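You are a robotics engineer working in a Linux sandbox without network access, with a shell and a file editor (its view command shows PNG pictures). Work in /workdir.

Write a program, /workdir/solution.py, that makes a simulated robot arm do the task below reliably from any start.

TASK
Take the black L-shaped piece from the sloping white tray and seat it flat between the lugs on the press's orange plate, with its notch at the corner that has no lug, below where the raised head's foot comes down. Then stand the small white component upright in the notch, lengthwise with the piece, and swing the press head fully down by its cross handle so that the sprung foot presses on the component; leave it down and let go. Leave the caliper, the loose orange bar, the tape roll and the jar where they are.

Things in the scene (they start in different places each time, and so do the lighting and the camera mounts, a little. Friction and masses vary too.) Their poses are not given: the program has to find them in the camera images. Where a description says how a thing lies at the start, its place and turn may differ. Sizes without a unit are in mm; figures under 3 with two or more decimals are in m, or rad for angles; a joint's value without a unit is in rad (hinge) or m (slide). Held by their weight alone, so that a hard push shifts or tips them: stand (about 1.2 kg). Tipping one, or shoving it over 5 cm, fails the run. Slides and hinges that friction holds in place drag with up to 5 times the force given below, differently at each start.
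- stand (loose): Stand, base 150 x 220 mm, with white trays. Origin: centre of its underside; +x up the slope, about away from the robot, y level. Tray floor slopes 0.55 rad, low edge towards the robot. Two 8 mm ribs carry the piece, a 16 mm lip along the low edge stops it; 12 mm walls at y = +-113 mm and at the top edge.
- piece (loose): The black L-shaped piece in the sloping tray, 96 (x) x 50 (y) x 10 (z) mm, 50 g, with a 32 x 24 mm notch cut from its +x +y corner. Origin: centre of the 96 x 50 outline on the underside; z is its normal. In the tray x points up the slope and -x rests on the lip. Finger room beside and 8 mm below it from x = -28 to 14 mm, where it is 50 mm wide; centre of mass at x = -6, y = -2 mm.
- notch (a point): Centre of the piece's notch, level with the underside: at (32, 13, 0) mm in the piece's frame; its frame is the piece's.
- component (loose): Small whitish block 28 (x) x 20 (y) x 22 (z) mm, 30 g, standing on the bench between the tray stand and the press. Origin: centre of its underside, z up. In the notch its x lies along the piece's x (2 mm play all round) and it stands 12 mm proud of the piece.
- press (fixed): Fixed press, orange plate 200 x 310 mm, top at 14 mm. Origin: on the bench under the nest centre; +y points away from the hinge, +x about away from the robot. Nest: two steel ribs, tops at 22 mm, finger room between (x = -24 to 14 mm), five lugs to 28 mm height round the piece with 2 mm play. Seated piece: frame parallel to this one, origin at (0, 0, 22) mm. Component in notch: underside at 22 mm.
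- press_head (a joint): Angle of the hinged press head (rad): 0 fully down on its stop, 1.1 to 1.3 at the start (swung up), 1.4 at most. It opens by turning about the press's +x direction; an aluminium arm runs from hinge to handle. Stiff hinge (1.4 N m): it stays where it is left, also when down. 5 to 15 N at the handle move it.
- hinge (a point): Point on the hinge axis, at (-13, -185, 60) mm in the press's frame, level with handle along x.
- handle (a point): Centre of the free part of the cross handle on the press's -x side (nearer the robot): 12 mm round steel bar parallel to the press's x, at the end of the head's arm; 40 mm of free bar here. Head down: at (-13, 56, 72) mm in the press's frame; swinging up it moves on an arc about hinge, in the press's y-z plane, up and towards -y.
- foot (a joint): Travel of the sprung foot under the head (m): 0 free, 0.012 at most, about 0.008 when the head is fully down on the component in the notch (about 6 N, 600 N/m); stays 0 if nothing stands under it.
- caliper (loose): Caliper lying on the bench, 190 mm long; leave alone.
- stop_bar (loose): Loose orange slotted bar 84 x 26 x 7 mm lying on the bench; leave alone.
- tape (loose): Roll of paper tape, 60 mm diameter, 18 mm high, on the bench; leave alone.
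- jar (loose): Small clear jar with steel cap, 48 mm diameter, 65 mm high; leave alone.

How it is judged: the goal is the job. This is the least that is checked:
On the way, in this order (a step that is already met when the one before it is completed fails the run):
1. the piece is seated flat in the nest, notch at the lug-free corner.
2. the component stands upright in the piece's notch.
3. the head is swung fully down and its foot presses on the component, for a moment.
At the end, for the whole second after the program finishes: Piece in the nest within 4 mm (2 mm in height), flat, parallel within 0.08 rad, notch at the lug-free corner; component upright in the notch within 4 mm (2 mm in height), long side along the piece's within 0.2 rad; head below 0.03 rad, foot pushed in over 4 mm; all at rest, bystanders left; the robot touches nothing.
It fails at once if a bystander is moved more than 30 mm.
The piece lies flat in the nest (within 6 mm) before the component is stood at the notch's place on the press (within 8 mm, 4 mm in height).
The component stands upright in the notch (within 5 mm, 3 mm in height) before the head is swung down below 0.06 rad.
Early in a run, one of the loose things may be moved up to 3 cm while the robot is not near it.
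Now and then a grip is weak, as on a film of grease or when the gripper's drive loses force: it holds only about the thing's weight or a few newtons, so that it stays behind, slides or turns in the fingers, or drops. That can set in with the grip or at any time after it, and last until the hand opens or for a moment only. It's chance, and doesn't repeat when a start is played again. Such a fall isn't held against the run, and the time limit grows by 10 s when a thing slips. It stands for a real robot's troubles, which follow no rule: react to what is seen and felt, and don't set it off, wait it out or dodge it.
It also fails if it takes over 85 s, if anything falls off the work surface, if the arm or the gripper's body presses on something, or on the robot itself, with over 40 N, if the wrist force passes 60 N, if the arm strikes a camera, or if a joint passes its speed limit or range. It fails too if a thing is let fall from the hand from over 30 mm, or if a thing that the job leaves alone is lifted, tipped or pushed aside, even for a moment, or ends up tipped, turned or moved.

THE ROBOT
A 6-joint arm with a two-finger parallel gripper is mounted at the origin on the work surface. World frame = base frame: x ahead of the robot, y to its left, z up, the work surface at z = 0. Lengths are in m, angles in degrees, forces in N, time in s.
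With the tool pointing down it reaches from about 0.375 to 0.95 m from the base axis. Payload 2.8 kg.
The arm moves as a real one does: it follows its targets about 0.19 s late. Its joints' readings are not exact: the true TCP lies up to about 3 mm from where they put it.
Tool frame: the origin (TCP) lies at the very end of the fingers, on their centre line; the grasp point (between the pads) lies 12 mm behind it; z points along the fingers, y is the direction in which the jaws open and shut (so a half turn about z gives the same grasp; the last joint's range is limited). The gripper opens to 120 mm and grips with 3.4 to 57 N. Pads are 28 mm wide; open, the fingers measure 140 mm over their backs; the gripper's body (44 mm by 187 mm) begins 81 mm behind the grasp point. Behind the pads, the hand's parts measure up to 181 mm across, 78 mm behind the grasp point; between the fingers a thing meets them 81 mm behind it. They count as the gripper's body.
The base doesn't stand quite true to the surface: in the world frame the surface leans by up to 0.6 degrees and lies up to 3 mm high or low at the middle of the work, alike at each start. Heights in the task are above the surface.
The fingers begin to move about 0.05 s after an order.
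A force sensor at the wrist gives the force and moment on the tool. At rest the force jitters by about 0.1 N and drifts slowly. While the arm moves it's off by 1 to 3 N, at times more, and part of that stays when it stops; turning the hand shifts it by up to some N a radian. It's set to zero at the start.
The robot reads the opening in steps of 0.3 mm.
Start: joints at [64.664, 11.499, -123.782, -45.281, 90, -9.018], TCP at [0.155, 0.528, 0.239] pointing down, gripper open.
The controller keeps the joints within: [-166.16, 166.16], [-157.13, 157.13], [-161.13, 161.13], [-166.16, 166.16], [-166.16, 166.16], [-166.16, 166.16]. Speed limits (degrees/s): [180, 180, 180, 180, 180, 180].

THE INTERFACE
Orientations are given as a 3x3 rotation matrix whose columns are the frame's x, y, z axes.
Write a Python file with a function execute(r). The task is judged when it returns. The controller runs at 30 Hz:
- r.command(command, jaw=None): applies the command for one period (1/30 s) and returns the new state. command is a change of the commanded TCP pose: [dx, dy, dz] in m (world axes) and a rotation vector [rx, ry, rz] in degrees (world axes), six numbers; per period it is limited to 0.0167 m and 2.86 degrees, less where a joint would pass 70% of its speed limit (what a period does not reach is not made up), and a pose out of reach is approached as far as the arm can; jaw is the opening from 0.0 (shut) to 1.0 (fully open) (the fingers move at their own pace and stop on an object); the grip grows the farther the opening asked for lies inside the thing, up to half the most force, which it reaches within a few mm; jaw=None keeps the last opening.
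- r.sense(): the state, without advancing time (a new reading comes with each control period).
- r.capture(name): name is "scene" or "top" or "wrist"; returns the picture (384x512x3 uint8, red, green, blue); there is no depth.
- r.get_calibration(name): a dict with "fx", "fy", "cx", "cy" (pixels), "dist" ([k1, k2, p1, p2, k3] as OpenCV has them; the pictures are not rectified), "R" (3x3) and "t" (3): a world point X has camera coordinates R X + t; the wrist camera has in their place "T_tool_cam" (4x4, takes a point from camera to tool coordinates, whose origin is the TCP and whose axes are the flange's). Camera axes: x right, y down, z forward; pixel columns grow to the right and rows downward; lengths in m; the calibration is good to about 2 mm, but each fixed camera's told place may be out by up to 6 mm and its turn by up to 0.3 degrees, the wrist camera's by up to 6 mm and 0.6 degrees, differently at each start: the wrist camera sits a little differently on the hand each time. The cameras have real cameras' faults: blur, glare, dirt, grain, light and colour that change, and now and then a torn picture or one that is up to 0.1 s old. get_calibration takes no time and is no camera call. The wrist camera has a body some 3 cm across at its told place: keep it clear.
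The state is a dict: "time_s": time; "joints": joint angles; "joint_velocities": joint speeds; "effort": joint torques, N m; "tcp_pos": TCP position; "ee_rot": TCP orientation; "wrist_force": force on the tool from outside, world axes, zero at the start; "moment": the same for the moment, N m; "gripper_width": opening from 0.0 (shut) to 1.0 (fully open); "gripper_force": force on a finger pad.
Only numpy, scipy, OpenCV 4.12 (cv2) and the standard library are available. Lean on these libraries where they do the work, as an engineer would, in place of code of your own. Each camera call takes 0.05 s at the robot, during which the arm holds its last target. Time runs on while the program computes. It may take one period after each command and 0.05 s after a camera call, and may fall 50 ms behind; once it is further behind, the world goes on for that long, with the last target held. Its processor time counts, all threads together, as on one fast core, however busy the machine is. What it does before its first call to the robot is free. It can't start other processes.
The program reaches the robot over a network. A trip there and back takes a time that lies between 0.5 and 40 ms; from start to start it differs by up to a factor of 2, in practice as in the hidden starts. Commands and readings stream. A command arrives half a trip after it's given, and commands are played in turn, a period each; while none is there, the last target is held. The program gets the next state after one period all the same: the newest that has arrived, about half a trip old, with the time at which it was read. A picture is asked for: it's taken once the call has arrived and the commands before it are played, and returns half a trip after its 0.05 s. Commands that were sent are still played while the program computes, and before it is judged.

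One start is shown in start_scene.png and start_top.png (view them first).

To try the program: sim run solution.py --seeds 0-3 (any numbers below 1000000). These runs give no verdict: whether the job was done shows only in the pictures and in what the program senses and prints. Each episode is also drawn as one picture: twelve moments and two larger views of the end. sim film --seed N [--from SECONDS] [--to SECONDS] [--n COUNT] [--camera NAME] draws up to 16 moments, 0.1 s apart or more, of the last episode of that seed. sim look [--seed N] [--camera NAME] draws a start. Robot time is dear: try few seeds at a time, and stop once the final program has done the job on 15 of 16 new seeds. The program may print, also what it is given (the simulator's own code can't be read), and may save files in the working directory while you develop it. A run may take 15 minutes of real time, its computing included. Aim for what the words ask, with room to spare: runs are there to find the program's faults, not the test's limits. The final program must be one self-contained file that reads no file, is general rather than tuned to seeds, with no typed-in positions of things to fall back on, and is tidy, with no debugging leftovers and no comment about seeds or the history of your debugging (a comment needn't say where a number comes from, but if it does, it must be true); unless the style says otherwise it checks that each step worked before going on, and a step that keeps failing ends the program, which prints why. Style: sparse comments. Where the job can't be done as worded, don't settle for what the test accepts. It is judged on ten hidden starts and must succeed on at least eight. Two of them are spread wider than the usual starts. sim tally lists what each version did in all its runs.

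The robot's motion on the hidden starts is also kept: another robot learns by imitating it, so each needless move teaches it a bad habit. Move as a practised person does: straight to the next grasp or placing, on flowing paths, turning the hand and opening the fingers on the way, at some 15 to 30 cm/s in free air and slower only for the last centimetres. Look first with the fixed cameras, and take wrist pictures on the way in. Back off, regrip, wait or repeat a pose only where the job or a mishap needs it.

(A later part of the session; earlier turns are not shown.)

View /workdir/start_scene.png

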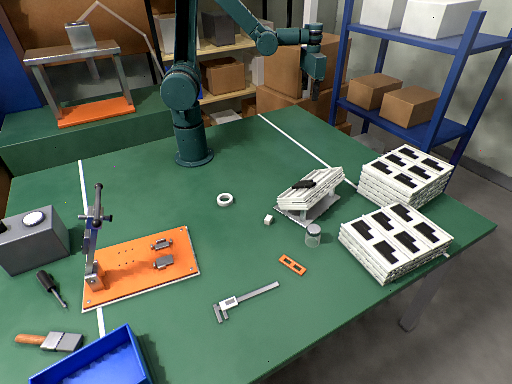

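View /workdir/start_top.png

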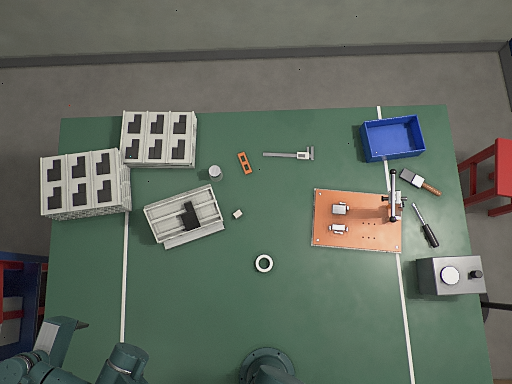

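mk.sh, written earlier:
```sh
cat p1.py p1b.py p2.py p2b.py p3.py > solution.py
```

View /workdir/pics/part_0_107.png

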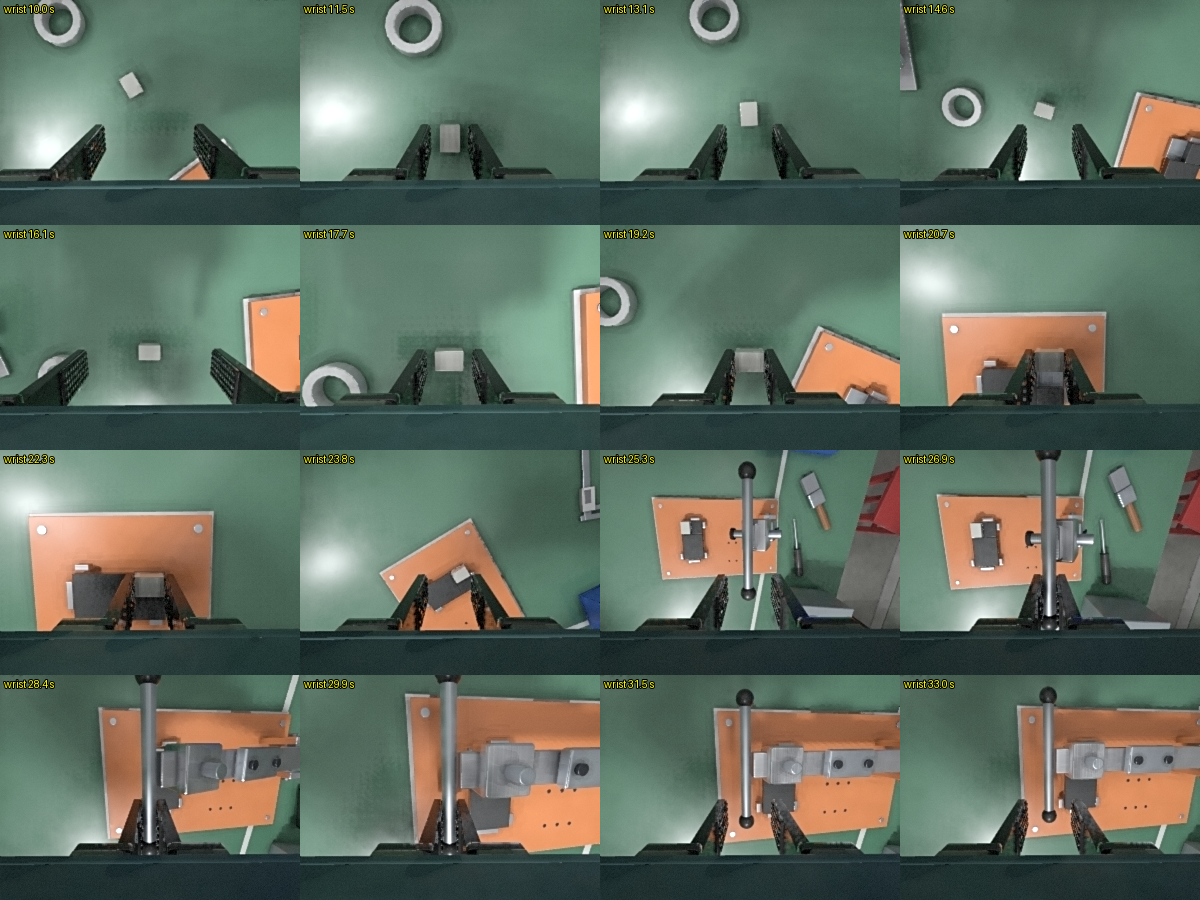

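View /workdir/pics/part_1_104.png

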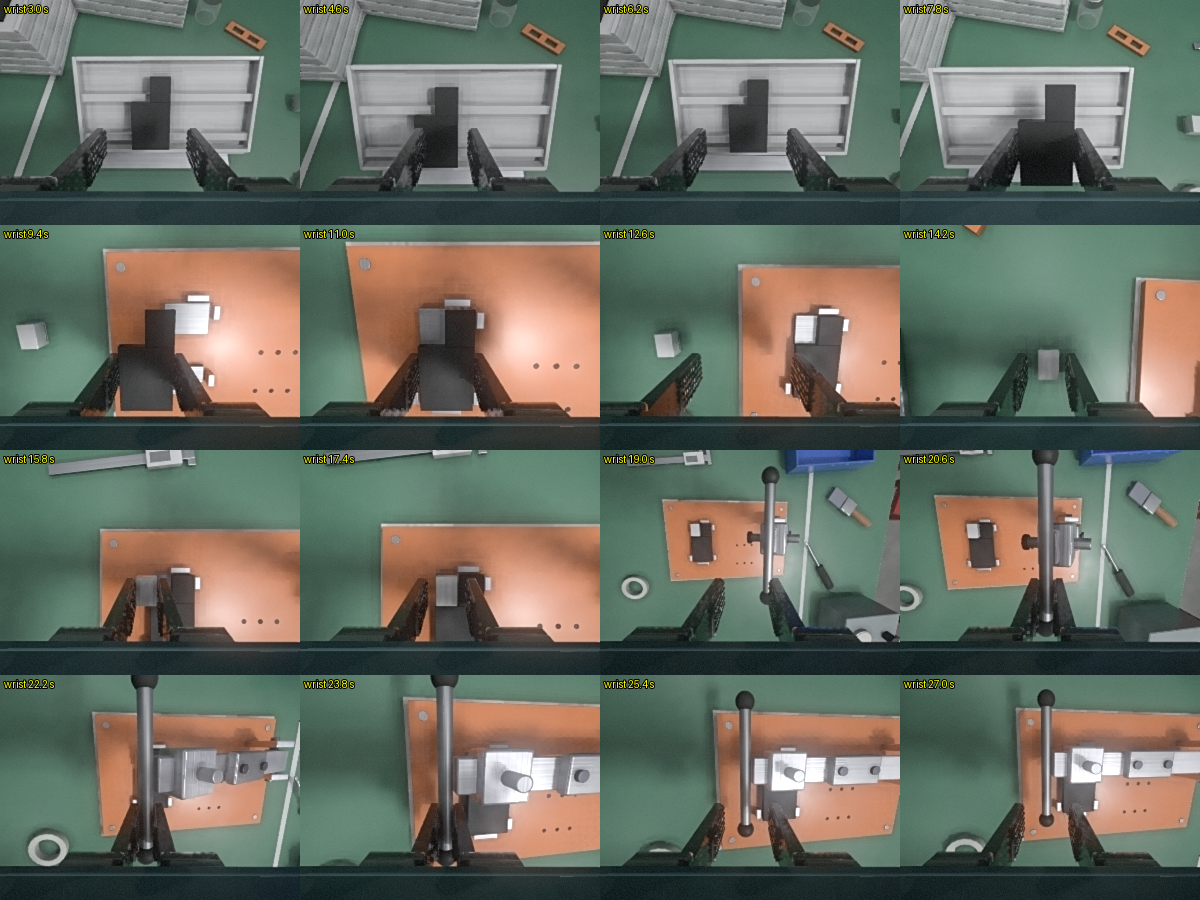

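```bash
cd /workdir && python3 - <<'E'
from ed import rep
rep('p3.py',"cost = (1.5 * abs(heading - yaw) + abs(heading - yaw_of(placed)) + across\n                            + 0.5 * (pitch < 0) + 30 * max(clutter - 0.04, 0)",
"cost = (abs(heading - yaw) + abs(heading - yaw_of(placed)) + across\n                            + 0.5 * (pitch < 0) + 0.5 * (across != self.across)\n                            + 30 * max(clutter - 0.04, 0)",
'''            grasp, _ = self.plan_block(self.last_view, yaw_of(self.press), 20 * MM)
        else:
            grasp, _ = self.plan_block(self.top, yaw_of(self.press), 20 * MM)
''','''            grasp, self.across = self.plan_block(self.last_view, 20 * MM)
        else:
            grasp, self.across = self.plan_block(self.top, 20 * MM)
''',"self.plan_block(self.last_view, hand_angles(arm.target)[0], 10 * MM)","self.plan_block(self.last_view, 10 * MM)",
"def plan_block(self, view, yaw, room):","def plan_block(self, view, room):",
"turns the hand least from yaw while","turns the hand least while",
"        options = []\n","        yaw = hand_angles(self.arm.target)[0]\n        options = []\n",
"lookout = frame(*spot, yaw_of(self.press)) @ FLIP","lookout = frame(*spot, hand_angles(arm.target)[0]) @ FLIP")
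E
sh mk.sh; python3 -m pyflakes solution.py; python3 plan.py | cut -c1-150; sim run solution.py --seeds 108-111
```

```text
0 (-6.0, 9.0, 37.0) ((-3.0, -157.0, 52.0),) fp 6 head 7 lp tray 42 lp j3 -148 lp j4 -131 j6 26 v [40. 65. 42. 90. 25. 64.] h across 0.0 lean 0 press [
1 (-6.0, 6.0, 35.0) ((-20.0, -167.0, -6.0),) fp 8 head 8 lp tray 32 pb j3 -148 pp j4 -130 j6 51 v [35. 45. 28. 82. 20. 71.] lp across 0.0 lean -0 pres
7 (-2.0, 12.0, 36.0) ((-15.0, 30.0, 52.0),) fp 7 head 5 pb tray 46 pp j3 -156 lp j4 -140 j6 42 v [ 41. 100.  46. 107.  21.  46.] h across 0.0 lean -0 
11 (-6.0, 9.0, 40.0) ((-6.0, 15.0, 56.0),) fp 5 head 1 lp tray 46 lp j3 -157 lp j4 -116 j6 72 v [44. 76. 37. 88. 25. 87.] h across 0.0 lean -16 press 
14 (-6.0, 9.0, 40.0) ((-5.0, -155.0, 49.0),) fp 6 head 1 lp tray 32 lp j3 -152 pp j4 -117 j6 56 v [36. 55. 48. 88. 31. 52.] lp across 0.0 lean -16 pre
17 (-6.0, 9.0, 41.0) ((-15.0, -23.0, 55.0),) fp 5 head 1 lp tray 45 lp j3 -156 lp j4 -122 j6 27 v [ 40.  86.  43. 106.  18.  31.] h across 0.0 lean -2
38 (-6.0, 9.0, 37.0) ((-7.0, -31.0, 50.0),) fp 5 head 2 lp tray 43 pp j3 -157 lp j4 -141 j6 68 v [39. 74. 29. 90. 23. 85.] lp across 0.0 lean -4 press
59 (-6.0, 9.0, 40.0) ((39.0, -159.0, 31.0),) fp 5 head 1 lp tray 18 lp j3 -154 pp j4 -119 j6 116 v [35. 43. 55. 92. 14. 64.] lp across 1.6 lean -16 pr
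61 (-6.0, 9.0, 41.0) ((45.0, -154.0, 25.0),) fp 6 head 1 lp tray 10 lp j3 -152 lp j4 -110 j6 71 v [36. 50. 50. 77. 31. 74.] lp across 0.0 lean -20 pre
72 (-6.0, 6.0, 35.0) ((-23.0, -182.0, -5.0),) fp 6 head 8 lp tray 11 pb j3 -155 lp j4 -146 j6 30 v [ 41.  77.  41. 106.  20.  34.] pp across 0.0 lean 
73 (-6.0, 6.0, 39.0) ((25.0, -155.0, 42.0),) fp 5 head 3 lp tray 27 lp j3 -155 lp j4 -114 j6 30 v [36. 46. 51. 78. 22. 73.] pb across 0.0 lean -20 pre
76 (-6.0, 9.0, 37.0) ((-4.0, -15.0, 42.0),) fp 4 head 7 lp tray 36 lp j3 -157 pp j4 -144 j6 32 v [40. 64. 40. 99. 25. 32.] pp across 0.0 lean -0 press
80 (-6.0, 9.0, 37.0) ((-13.0, 8.0, 43.0),) fp 4 head 7 lp tray 37 lp j3 -149 lp j4 -120 j6 48 v [37. 74. 37. 88. 23. 34.] h across 0.0 lean -0 press [
81 (-6.0, 6.0, 38.0) ((-1.0, -51.0, 48.0),) fp 6 head 1 lp tray 39 lp j3 -156 lp j4 -122 j6 22 v [ 42.  84.  38. 106.  16.  35.] h across 0.0 lean -16
seed 108: ran (25.32 s, 0.15 s of it while the program computed)
  peaks (forces smoothed over 0.04 s; joint_speed as a share of its limit): {'wrist_N': 29.24, 'joint_speed': 0.51}
  printed:
    Done.
seed 109: ran (25.95 s, 0.13 s of it while the program computed)
  peaks (forces smoothed over 0.04 s; joint_speed as a share of its limit): {'wrist_N': 26.44, 'joint_speed': 0.51}
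  printed:
    Done.
seed 110: ran (24.92 s, 0.12 s of it while the program computed)
  peaks (forces smoothed over 0.04 s; joint_speed as a share of its limit): {'wrist_N': 26.23, 'joint_speed': 0.57}
  printed:
    Done.
seed 111: ran (25.35 s, 0.14 s of it while the program computed)
  peaks (forces smoothed over 0.04 s; joint_speed as a share of its limit): {'wrist_N': 23.87, 'joint_speed': 0.45}
  printed:
    Done.
seed 108 drawn, picture: /workdir/pics/film_83_108.png
seed 109 drawn, picture: /workdir/pics/film_83_109.png
seed 110 drawn, picture: /workdir/pics/film_83_110.png
seed 111 drawn, picture: /workdir/pics/film_83_111.png
4 run
```

```bash
cd /workdir && cat > sheet.py <<'E'
import sys,subprocess,re,cv2,glob,os,numpy as np
rows=[]
for s in sys.argv[1:]:
    s,_,e=s.partition(':');e=float(e or 25)
    f=max(glob.glob(f'pics/film_*_{s}.png'),key=os.path.getmtime);F=cv2.imread(f)
    o=subprocess.run(f'sim film --seed {s} --camera wrist --from {e-7} --to {e-6} --n 2',shell=True,capture_output=True,text=True).stdout
    W=cv2.imread(re.search(r'/workdir\S+png',o).group());W=W[:,:W.shape[1]//2] if W.shape[1]>W.shape[0]*2 else W
    r=np.hstack([cv2.resize(x,(440,330),interpolation=cv2.INTER_CUBIC) for x in(F[:225,:300],W,F[675:,:600],F[450:675,900:])])
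    cv2.putText(r,s,(5,50),0,1,(0,0,255),2);rows.append(r)
cv2.imwrite('a.png',np.vstack(rows))
E
python3 sheet.py 108 109:26 110 111; sim run solution.py --seeds 112-115
```

View /workdir/a.png

```text
seed 112: ran (24.72 s, 0.14 s of it while the program computed)
  peaks (forces smoothed over 0.04 s; joint_speed as a share of its limit): {'wrist_N': 27.69, 'joint_speed': 0.43}
  printed:
    Done.
seed 113: ran (25.16 s, 0.16 s of it while the program computed)
  peaks (forces smoothed over 0.04 s; joint_speed as a share of its limit): {'wrist_N': 26.79, 'joint_speed': 0.48}
  printed:
    Done.
seed 114: ran (25.79 s, 0.14 s of it while the program computed)
  peaks (forces smoothed over 0.04 s; joint_speed as a share of its limit): {'wrist_N': 27.07, 'joint_speed': 0.53}
  printed:
    Done.
seed 115: ran (24.62 s, 0.16 s of it while the program computed)
  peaks (forces smoothed over 0.04 s; joint_speed as a share of its limit): {'wrist_N': 29.9, 'joint_speed': 0.47}
  printed:
    Done.
seed 112 drawn, picture: /workdir/pics/film_87_112.png
seed 113 drawn, picture: /workdir/pics/film_87_113.png
seed 114 drawn, picture: /workdir/pics/film_87_114.png
seed 115 drawn, picture: /workdir/pics/film_87_115.png
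4 run
```

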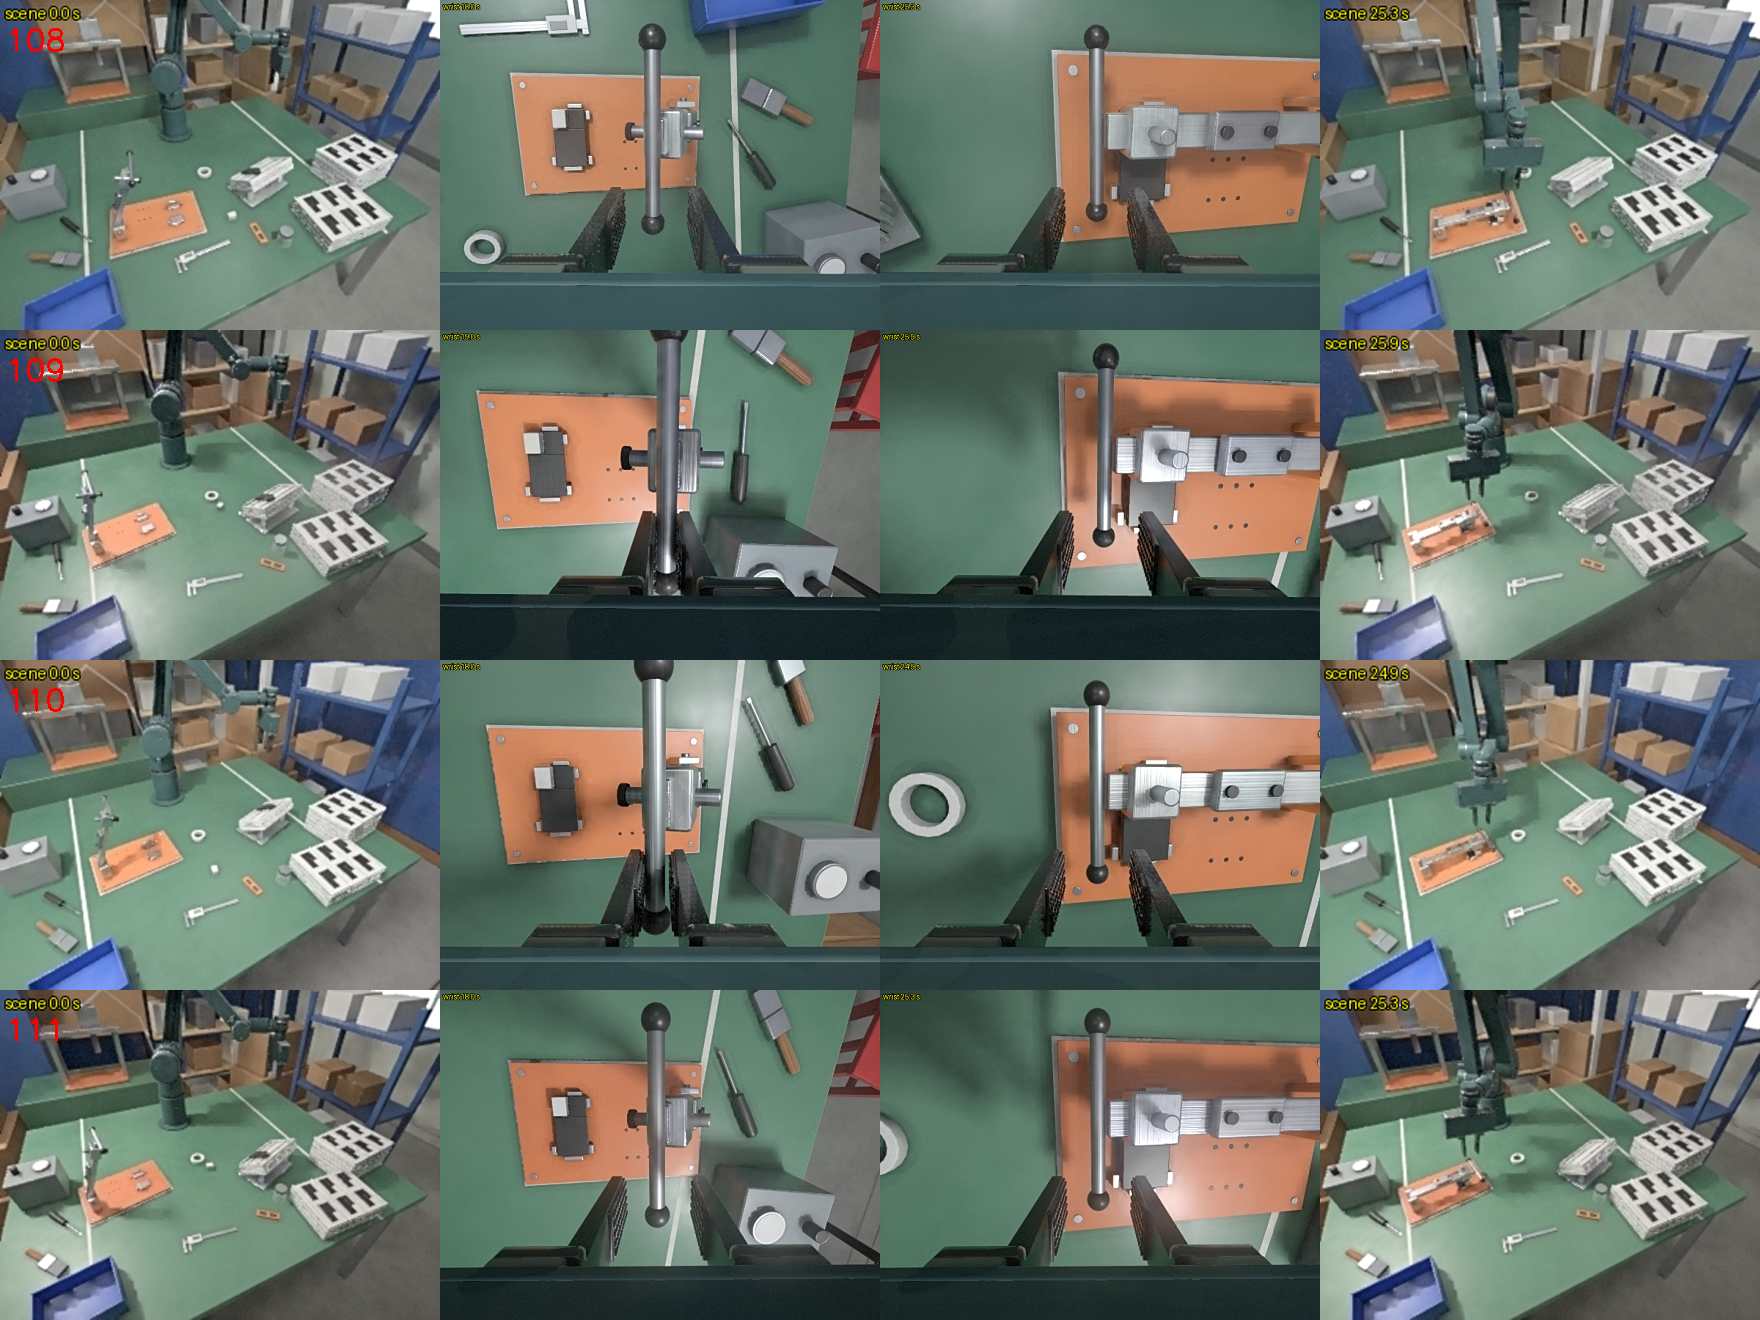

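```bash
cd /workdir && python3 sheet.py 112:24.5 113 114:25.3 115:24.3; sim run solution.py --seeds 116-119
```

View /workdir/a.png

```text
seed 116: ran (23.57 s, 0.13 s of it while the program computed)
  peaks (forces smoothed over 0.04 s; joint_speed as a share of its limit): {'wrist_N': 25.66, 'joint_speed': 0.49}
  printed:
    Done.
seed 117: ran (25.73 s, 0.13 s of it while the program computed)
  peaks (forces smoothed over 0.04 s; joint_speed as a share of its limit): {'wrist_N': 25.89, 'joint_speed': 0.48}
  printed:
    Done.
seed 118: ran (25.69 s, 0.13 s of it while the program computed)
  peaks (forces smoothed over 0.04 s; joint_speed as a share of its limit): {'wrist_N': 26.18, 'joint_speed': 0.4}
  printed:
    Done.
seed 119: ran (24.23 s, 0.1 s of it while the program computed)
  peaks (forces smoothed over 0.04 s; joint_speed as a share of its limit): {'wrist_N': 25.9, 'joint_speed': 0.5}
  printed:
    Done.
seed 116 drawn, picture: /workdir/pics/film_91_116.png
seed 117 drawn, picture: /workdir/pics/film_91_117.png
seed 118 drawn, picture: /workdir/pics/film_91_118.png
seed 119 drawn, picture: /workdir/pics/film_91_119.png
4 run
```

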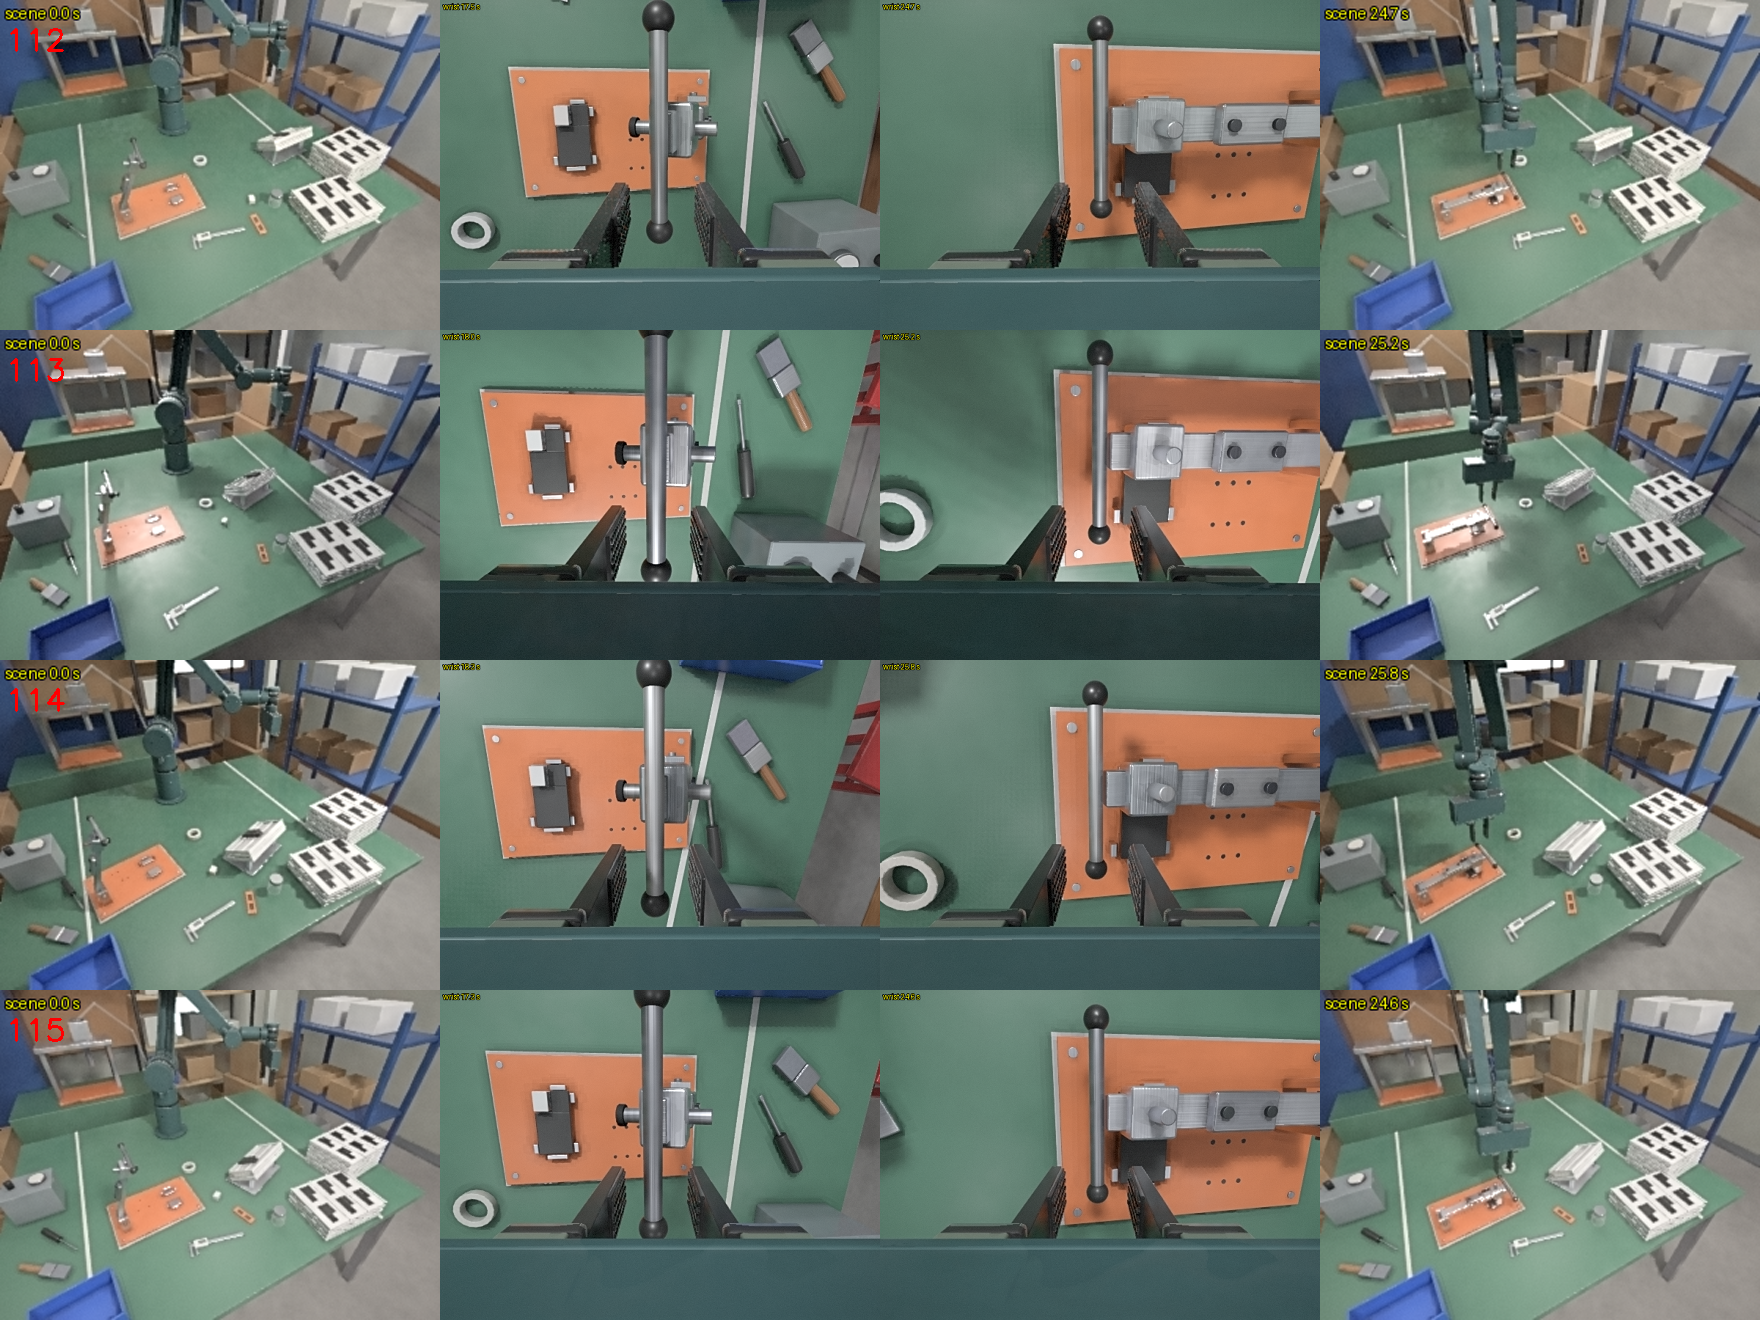

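```bash
cd /workdir && python3 sheet.py 116:23.3 117:25.3 118:25.3 119:24; cp a.png b.png; sim run solution.py --seeds 120-123; python3 sheet.py 120 121 122 123
```

View /workdir/b.png

View /workdir/a.png

```text
seed 120: ran (39.38 s, 0.85 s of it while the program computed)
  peaks (forces smoothed over 0.04 s; joint_speed as a share of its limit): {'wrist_N': 24.72, 'joint_speed': 0.41}
  printed:
    Try 1 to seat the piece: the nest did not show clearly.
    Try 2 to seat the piece: the nest did not show clearly.
    Try 3 to seat the piece: the nest did not show clearly.
    Try 4 to seat the piece: the nest did not show clearly.
    Try 5 to seat the piece: the nest did not show clearly.
    Stopped: could not seat the piece.
seed 121: ran (24.99 s, 0.15 s of it while the program computed)
  peaks (forces smoothed over 0.04 s; joint_speed as a share of its limit): {'wrist_N': 27.31, 'joint_speed': 0.46}
  printed:
    Done.
seed 122: ran (24.79 s, 0.15 s of it while the program computed)
  peaks (forces smoothed over 0.04 s; joint_speed as a share of its limit): {'wrist_N': 29.76, 'joint_speed': 0.56}
  printed:
    Done.
seed 123: ran (24.11 s, 0.14 s of it while the program computed)
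  peaks (forces smoothed over 0.04 s; joint_speed as a share of its limit): {'wrist_N': 25.67, 'joint_speed': 0.5}
  printed:
    Done.
seed 120 drawn, picture: /workdir/pics/film_95_120.png
seed 121 drawn, picture: /workdir/pics/film_95_121.png
seed 122 drawn, picture: /workdir/pics/film_95_122.png
seed 123 drawn, picture: /workdir/pics/film_95_123.png
4 run
```

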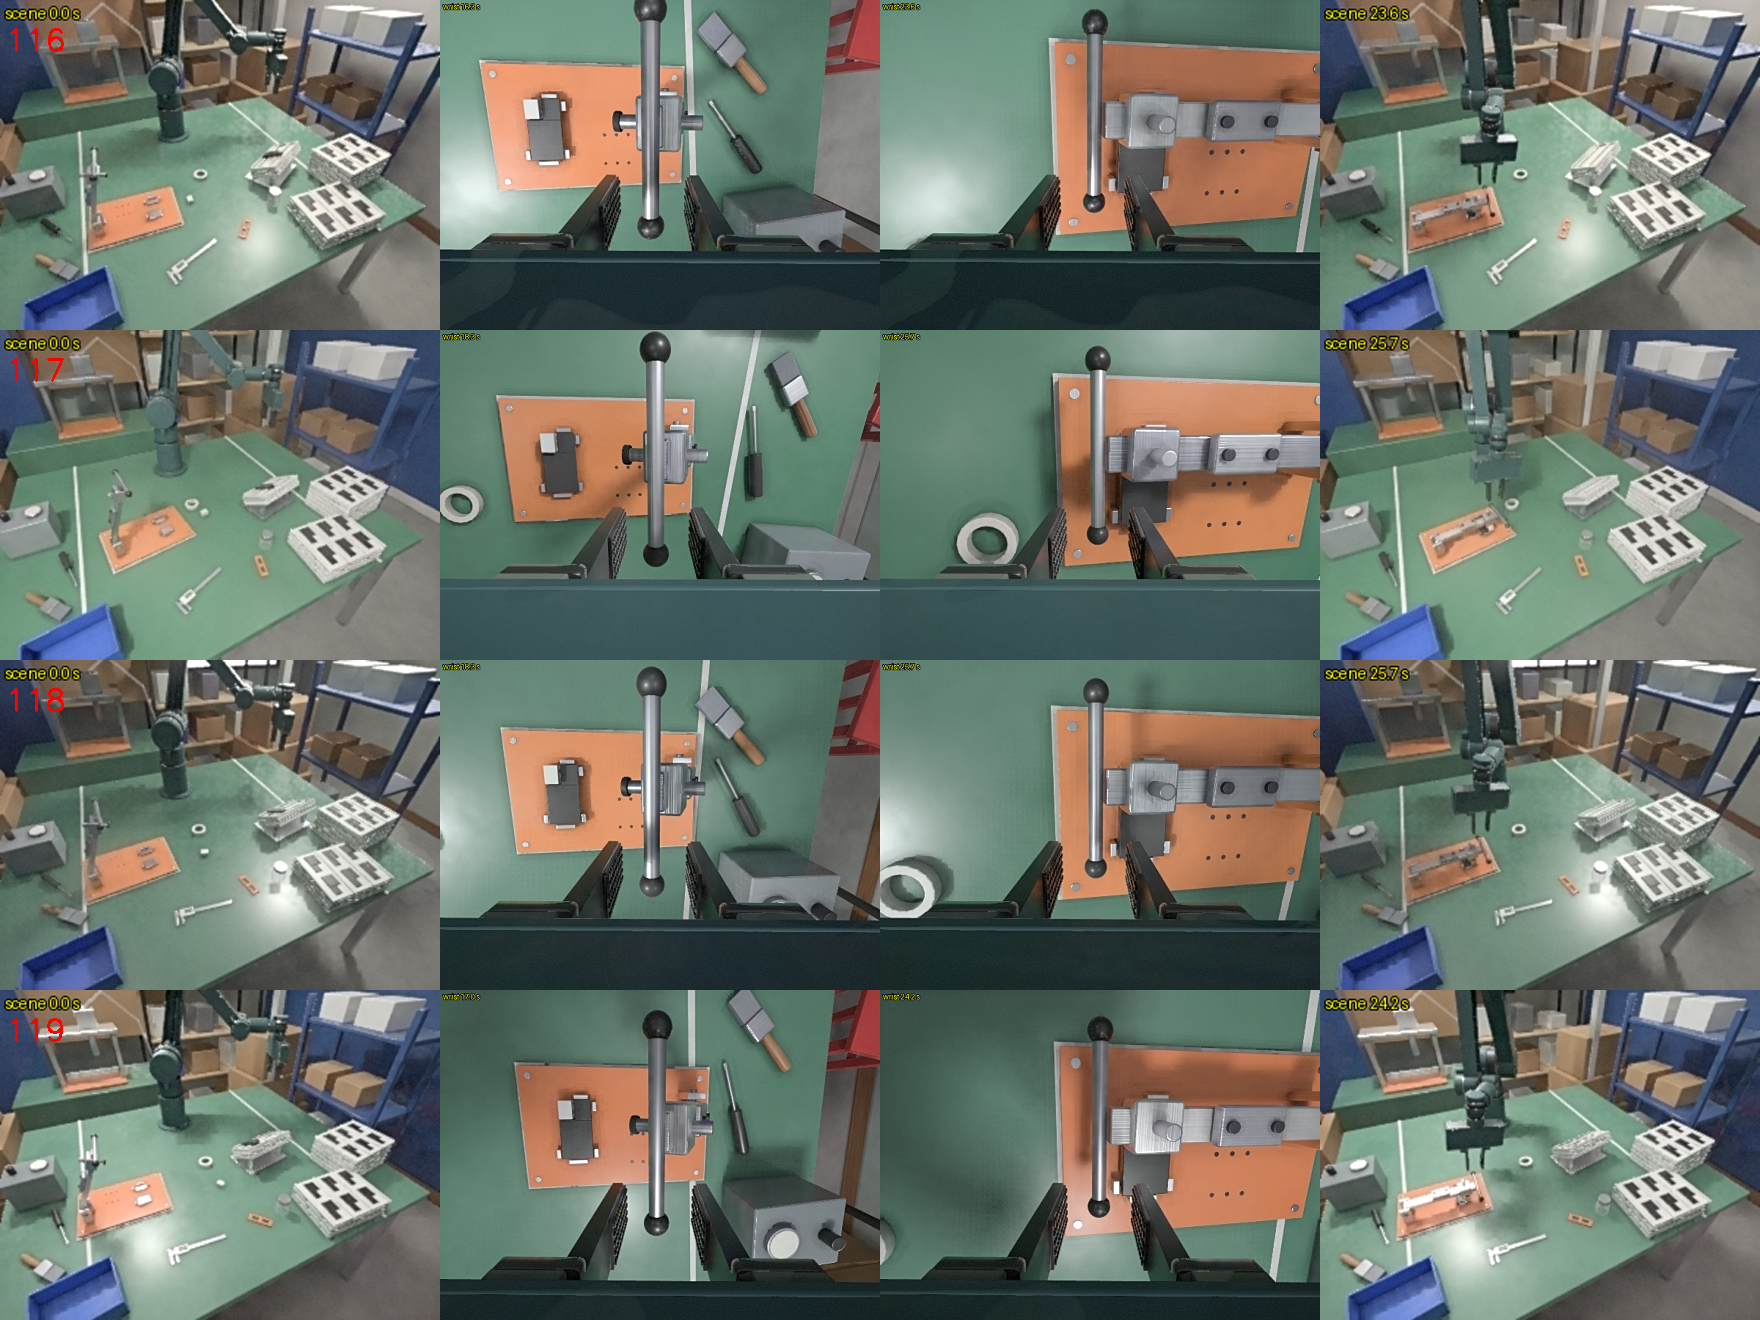

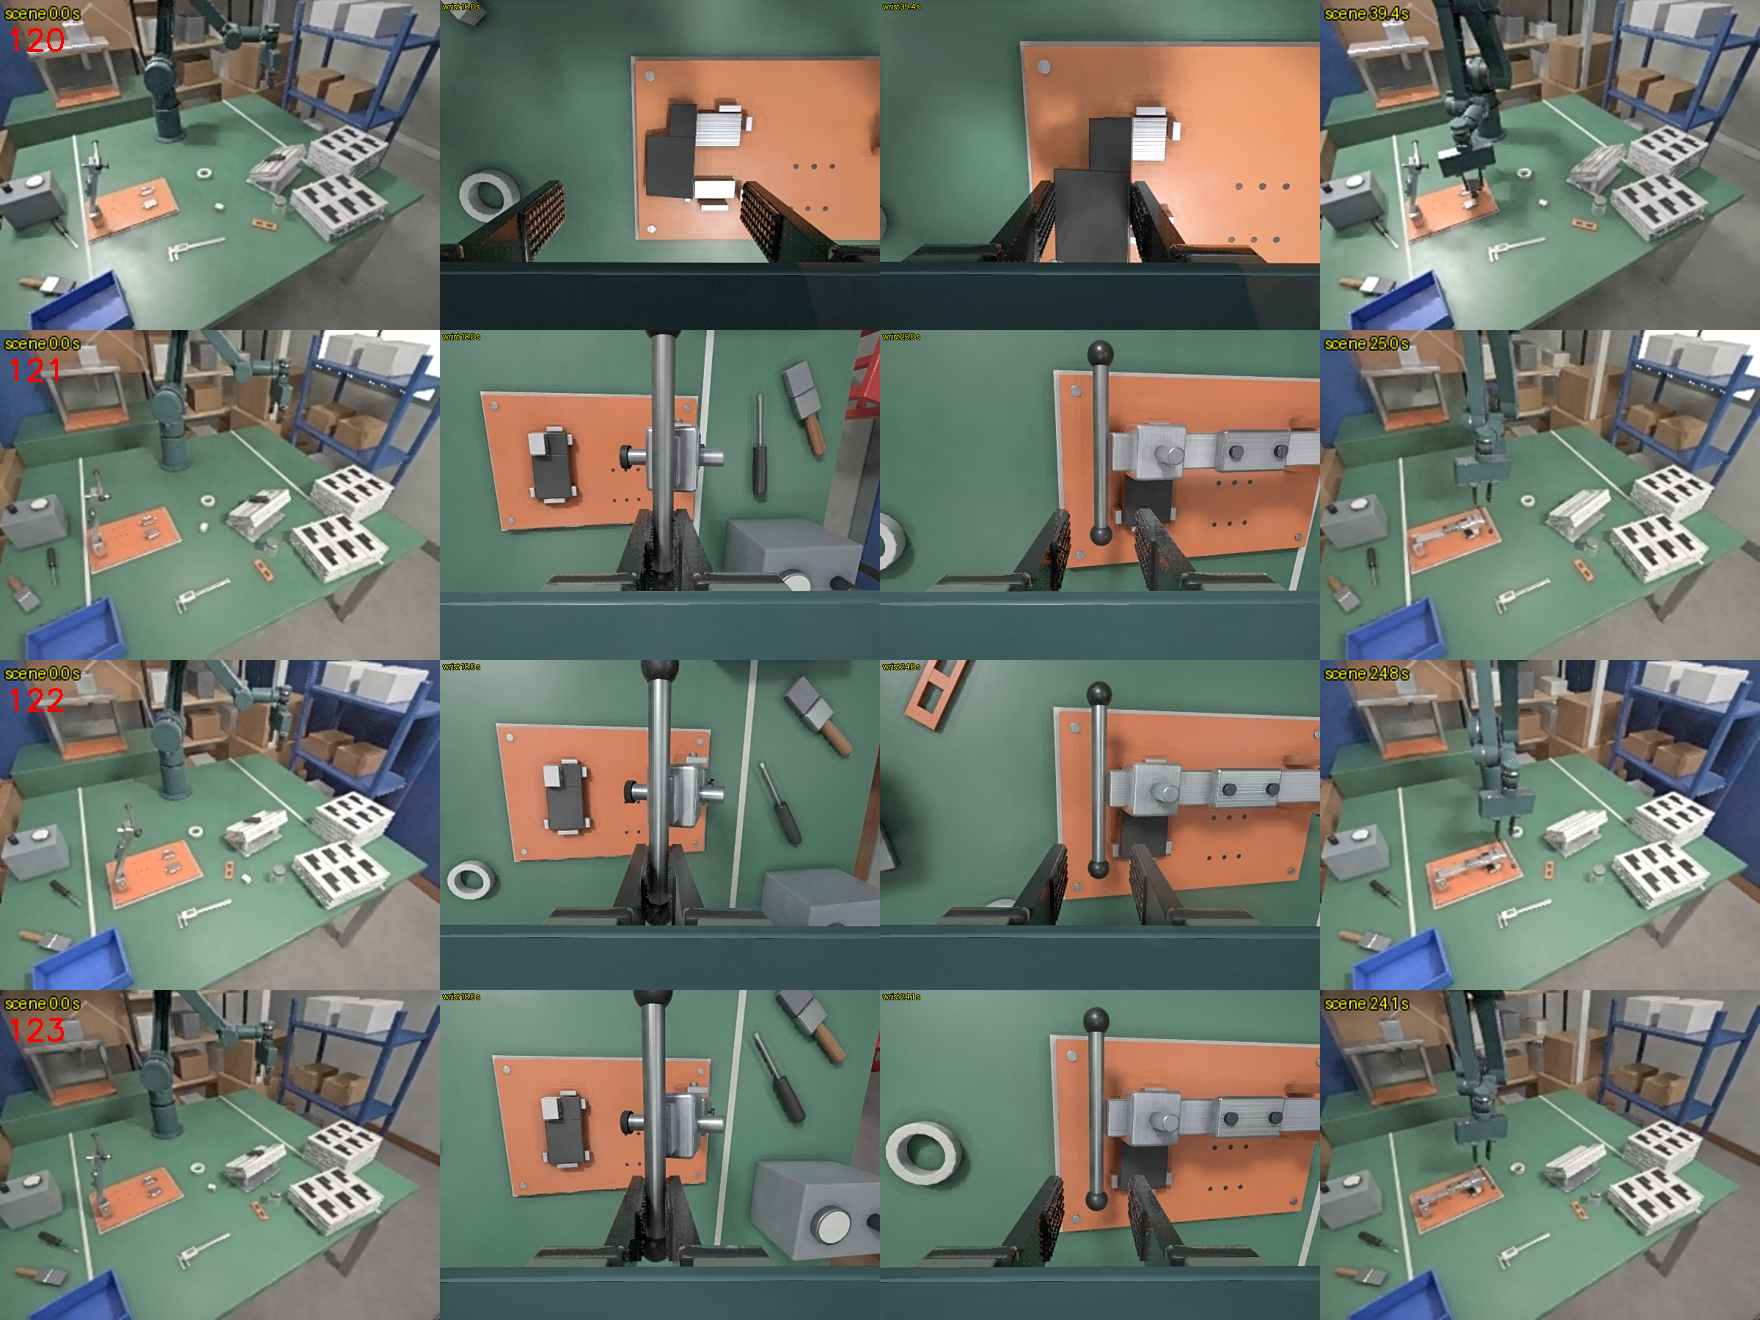

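```bash
cd /workdir && sim film --seed 120 --camera wrist --from 6.4 --to 6.6 --n 1; sim look --seed 120 --camera top; sim look --seed 120 --camera scene; sim look --seed 120 --camera wrist; sim tally | tail -15; cat off.py
```

View /workdir/pics/film_95_120.png

```text
picture: /workdir/pics/part_18_120.png
picture: /workdir/pics/look_2.png
picture: /workdir/pics/look_3.png
picture: /workdir/pics/look_4.png
version 1, probe.py: 1 runs, on seeds 0; peak wrist force 1 N, highest fall 0 mm, largest shift of a thing to be left alone 0 mm
version 2, probe.py: 41 runs, on seeds 1-41; peak wrist force 1 N, highest fall 0 mm, largest shift of a thing to be left alone 0 mm
version 3, survey.py: 1 runs, on seeds 1; peak wrist force 2 N, highest fall 0 mm, largest shift of a thing to be left alone 0 mm
version 4, survey.py: 1 runs, on seeds 1; peak wrist force 2 N, highest fall 0 mm, largest shift of a thing to be left alone 0 mm
version 5, dev.py: 19 runs, on seeds 1-6,9-11,13,23,26-27,33,36,103; peak wrist force 58 N, highest fall 79 mm, largest shift of a thing to be left alone 2 mm
version 6, touch.py: 4 runs, on seeds 2-5; peak wrist force 17 N, highest fall 0 mm, largest shift of a thing to be left alone 0 mm
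version 7, t3.py: 2 runs, on seeds 2-3; peak wrist force 2 N, highest fall 0 mm, largest shift of a thing to be left alone 0 mm
version 8, t4.py: 2 runs, on seeds 2-3; peak wrist force 7 N, highest fall 0 mm, largest shift of a thing to be left alone 1 mm
version 9, solution.py: 4 runs, on seeds 100-103; peak wrist force 31 N, highest fall 0 mm, largest shift of a thing to be left alone 0 mm
version 10, solution.py: 4 runs, on seeds 104-107; peak wrist force 29 N, highest fall 0 mm, largest shift of a thing to be left alone 2 mm
version 11, solution.py as it stands: 16 runs, on seeds 108-123; peak wrist force 30 N, highest fall 0 mm, largest shift of a thing to be left alone 1 mm
# offline: rebuild views from logs
import pickle,numpy as np,cv2,solution as S
from solution import *
np.set_printoptions(precision=1,suppress=True,linewidth=200)
class Fake:
    def __init__(s,cal): s.cal=cal
    def get_calibration(s,n): return s.cal[n]
    def sense(s): return s.st
    def capture(s,n): s.st=s.after; return s.pic
def load(seed):
    log,pics,fits,cal=pickle.load(open(f'd/r{seed}.pkl','rb'))
    r=Fake(cal);r.st=pics[0][2];j=Job(r);j.mount,_=calibrate_wrist([p for p in pics if p[0]=='wrist'][0][1],cal['wrist'])
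    def view(i):
        j.arm.state=r.st=pics[i][2];r.after=pics[i][3];r.pic=pics[i][1];return j.wrist_view()
    return j,view,fits,pics
def draw(v,items,txt='',box=(20,340,96,416),k=2):
    im=cv2.resize(v.image[box[0]:box[1],box[2]:box[3],2::-1].astype('u1'),None,fx=k,fy=k,interpolation=cv2.INTER_CUBIC)
    for (T,e),col in zip(items,[(0,0,255),(255,255,0),(0,255,0),(255,0,255)]):
        for u in v.project(T,e[:,:3]):
            if 0<=u[1]<383 and 0<=u[0]<511 and v.clear[int(u[1]+.5),int(u[0]+.5)]: cv2.circle(im,(int((u[0]-box[2]+.5)*k),int((u[1]-box[0]+.5)*k)),1,col,-1)
    cv2.putText(im,txt,(5,18),0,.55,(255,255,255),1);return im
def sheet(ims,n=3):
    while len(ims)%n: ims.append(ims[0]*0)
    cv2.imwrite('a.png',np.vstack([np.hstack(ims[j:j+n]) for j in range(0,len(ims),n)]))
```

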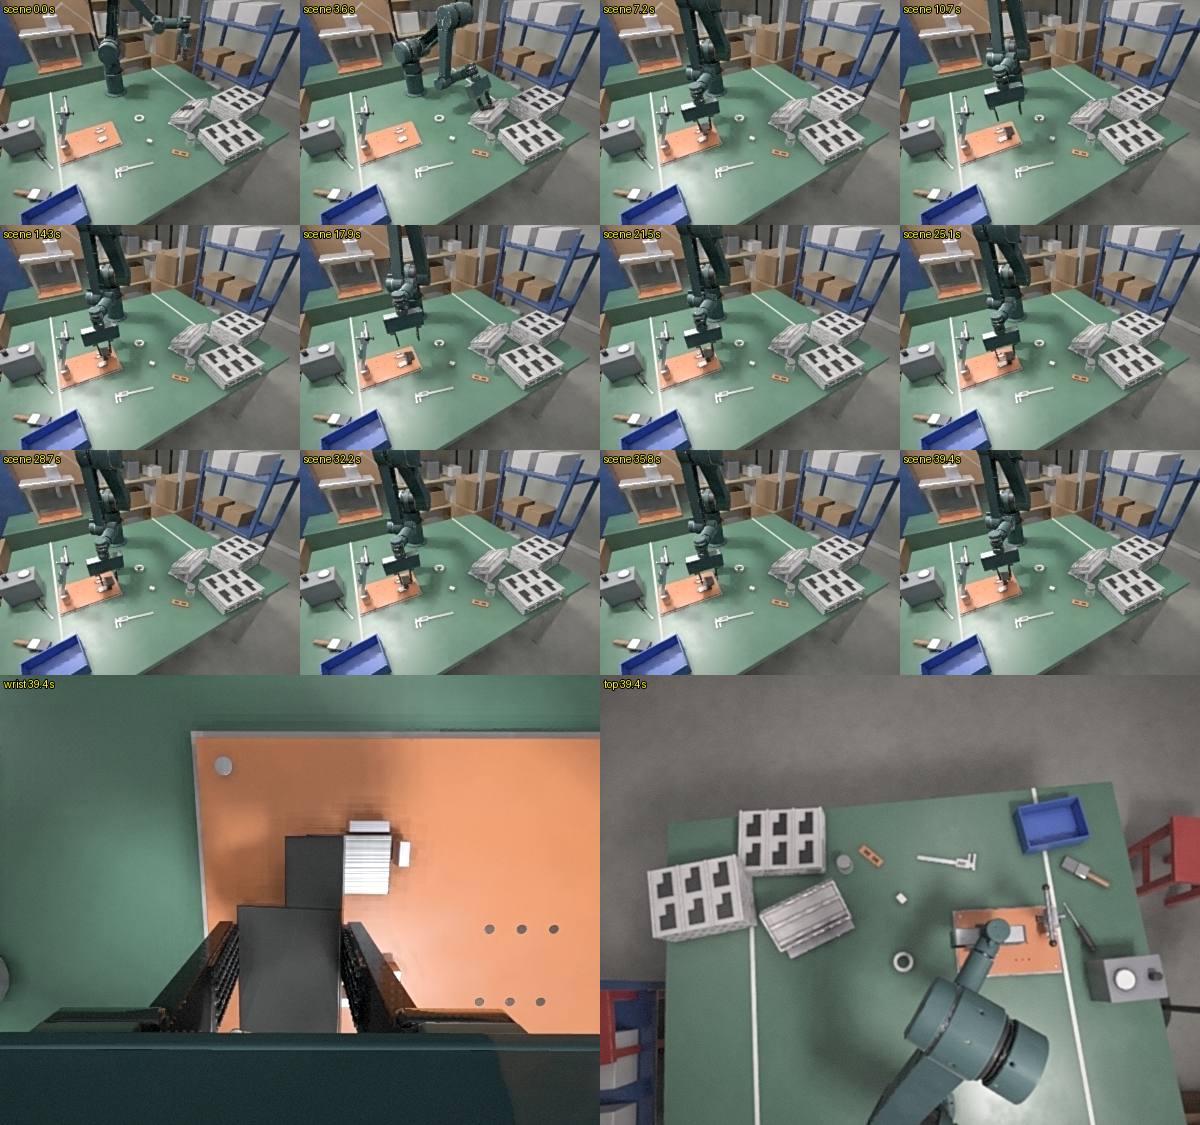

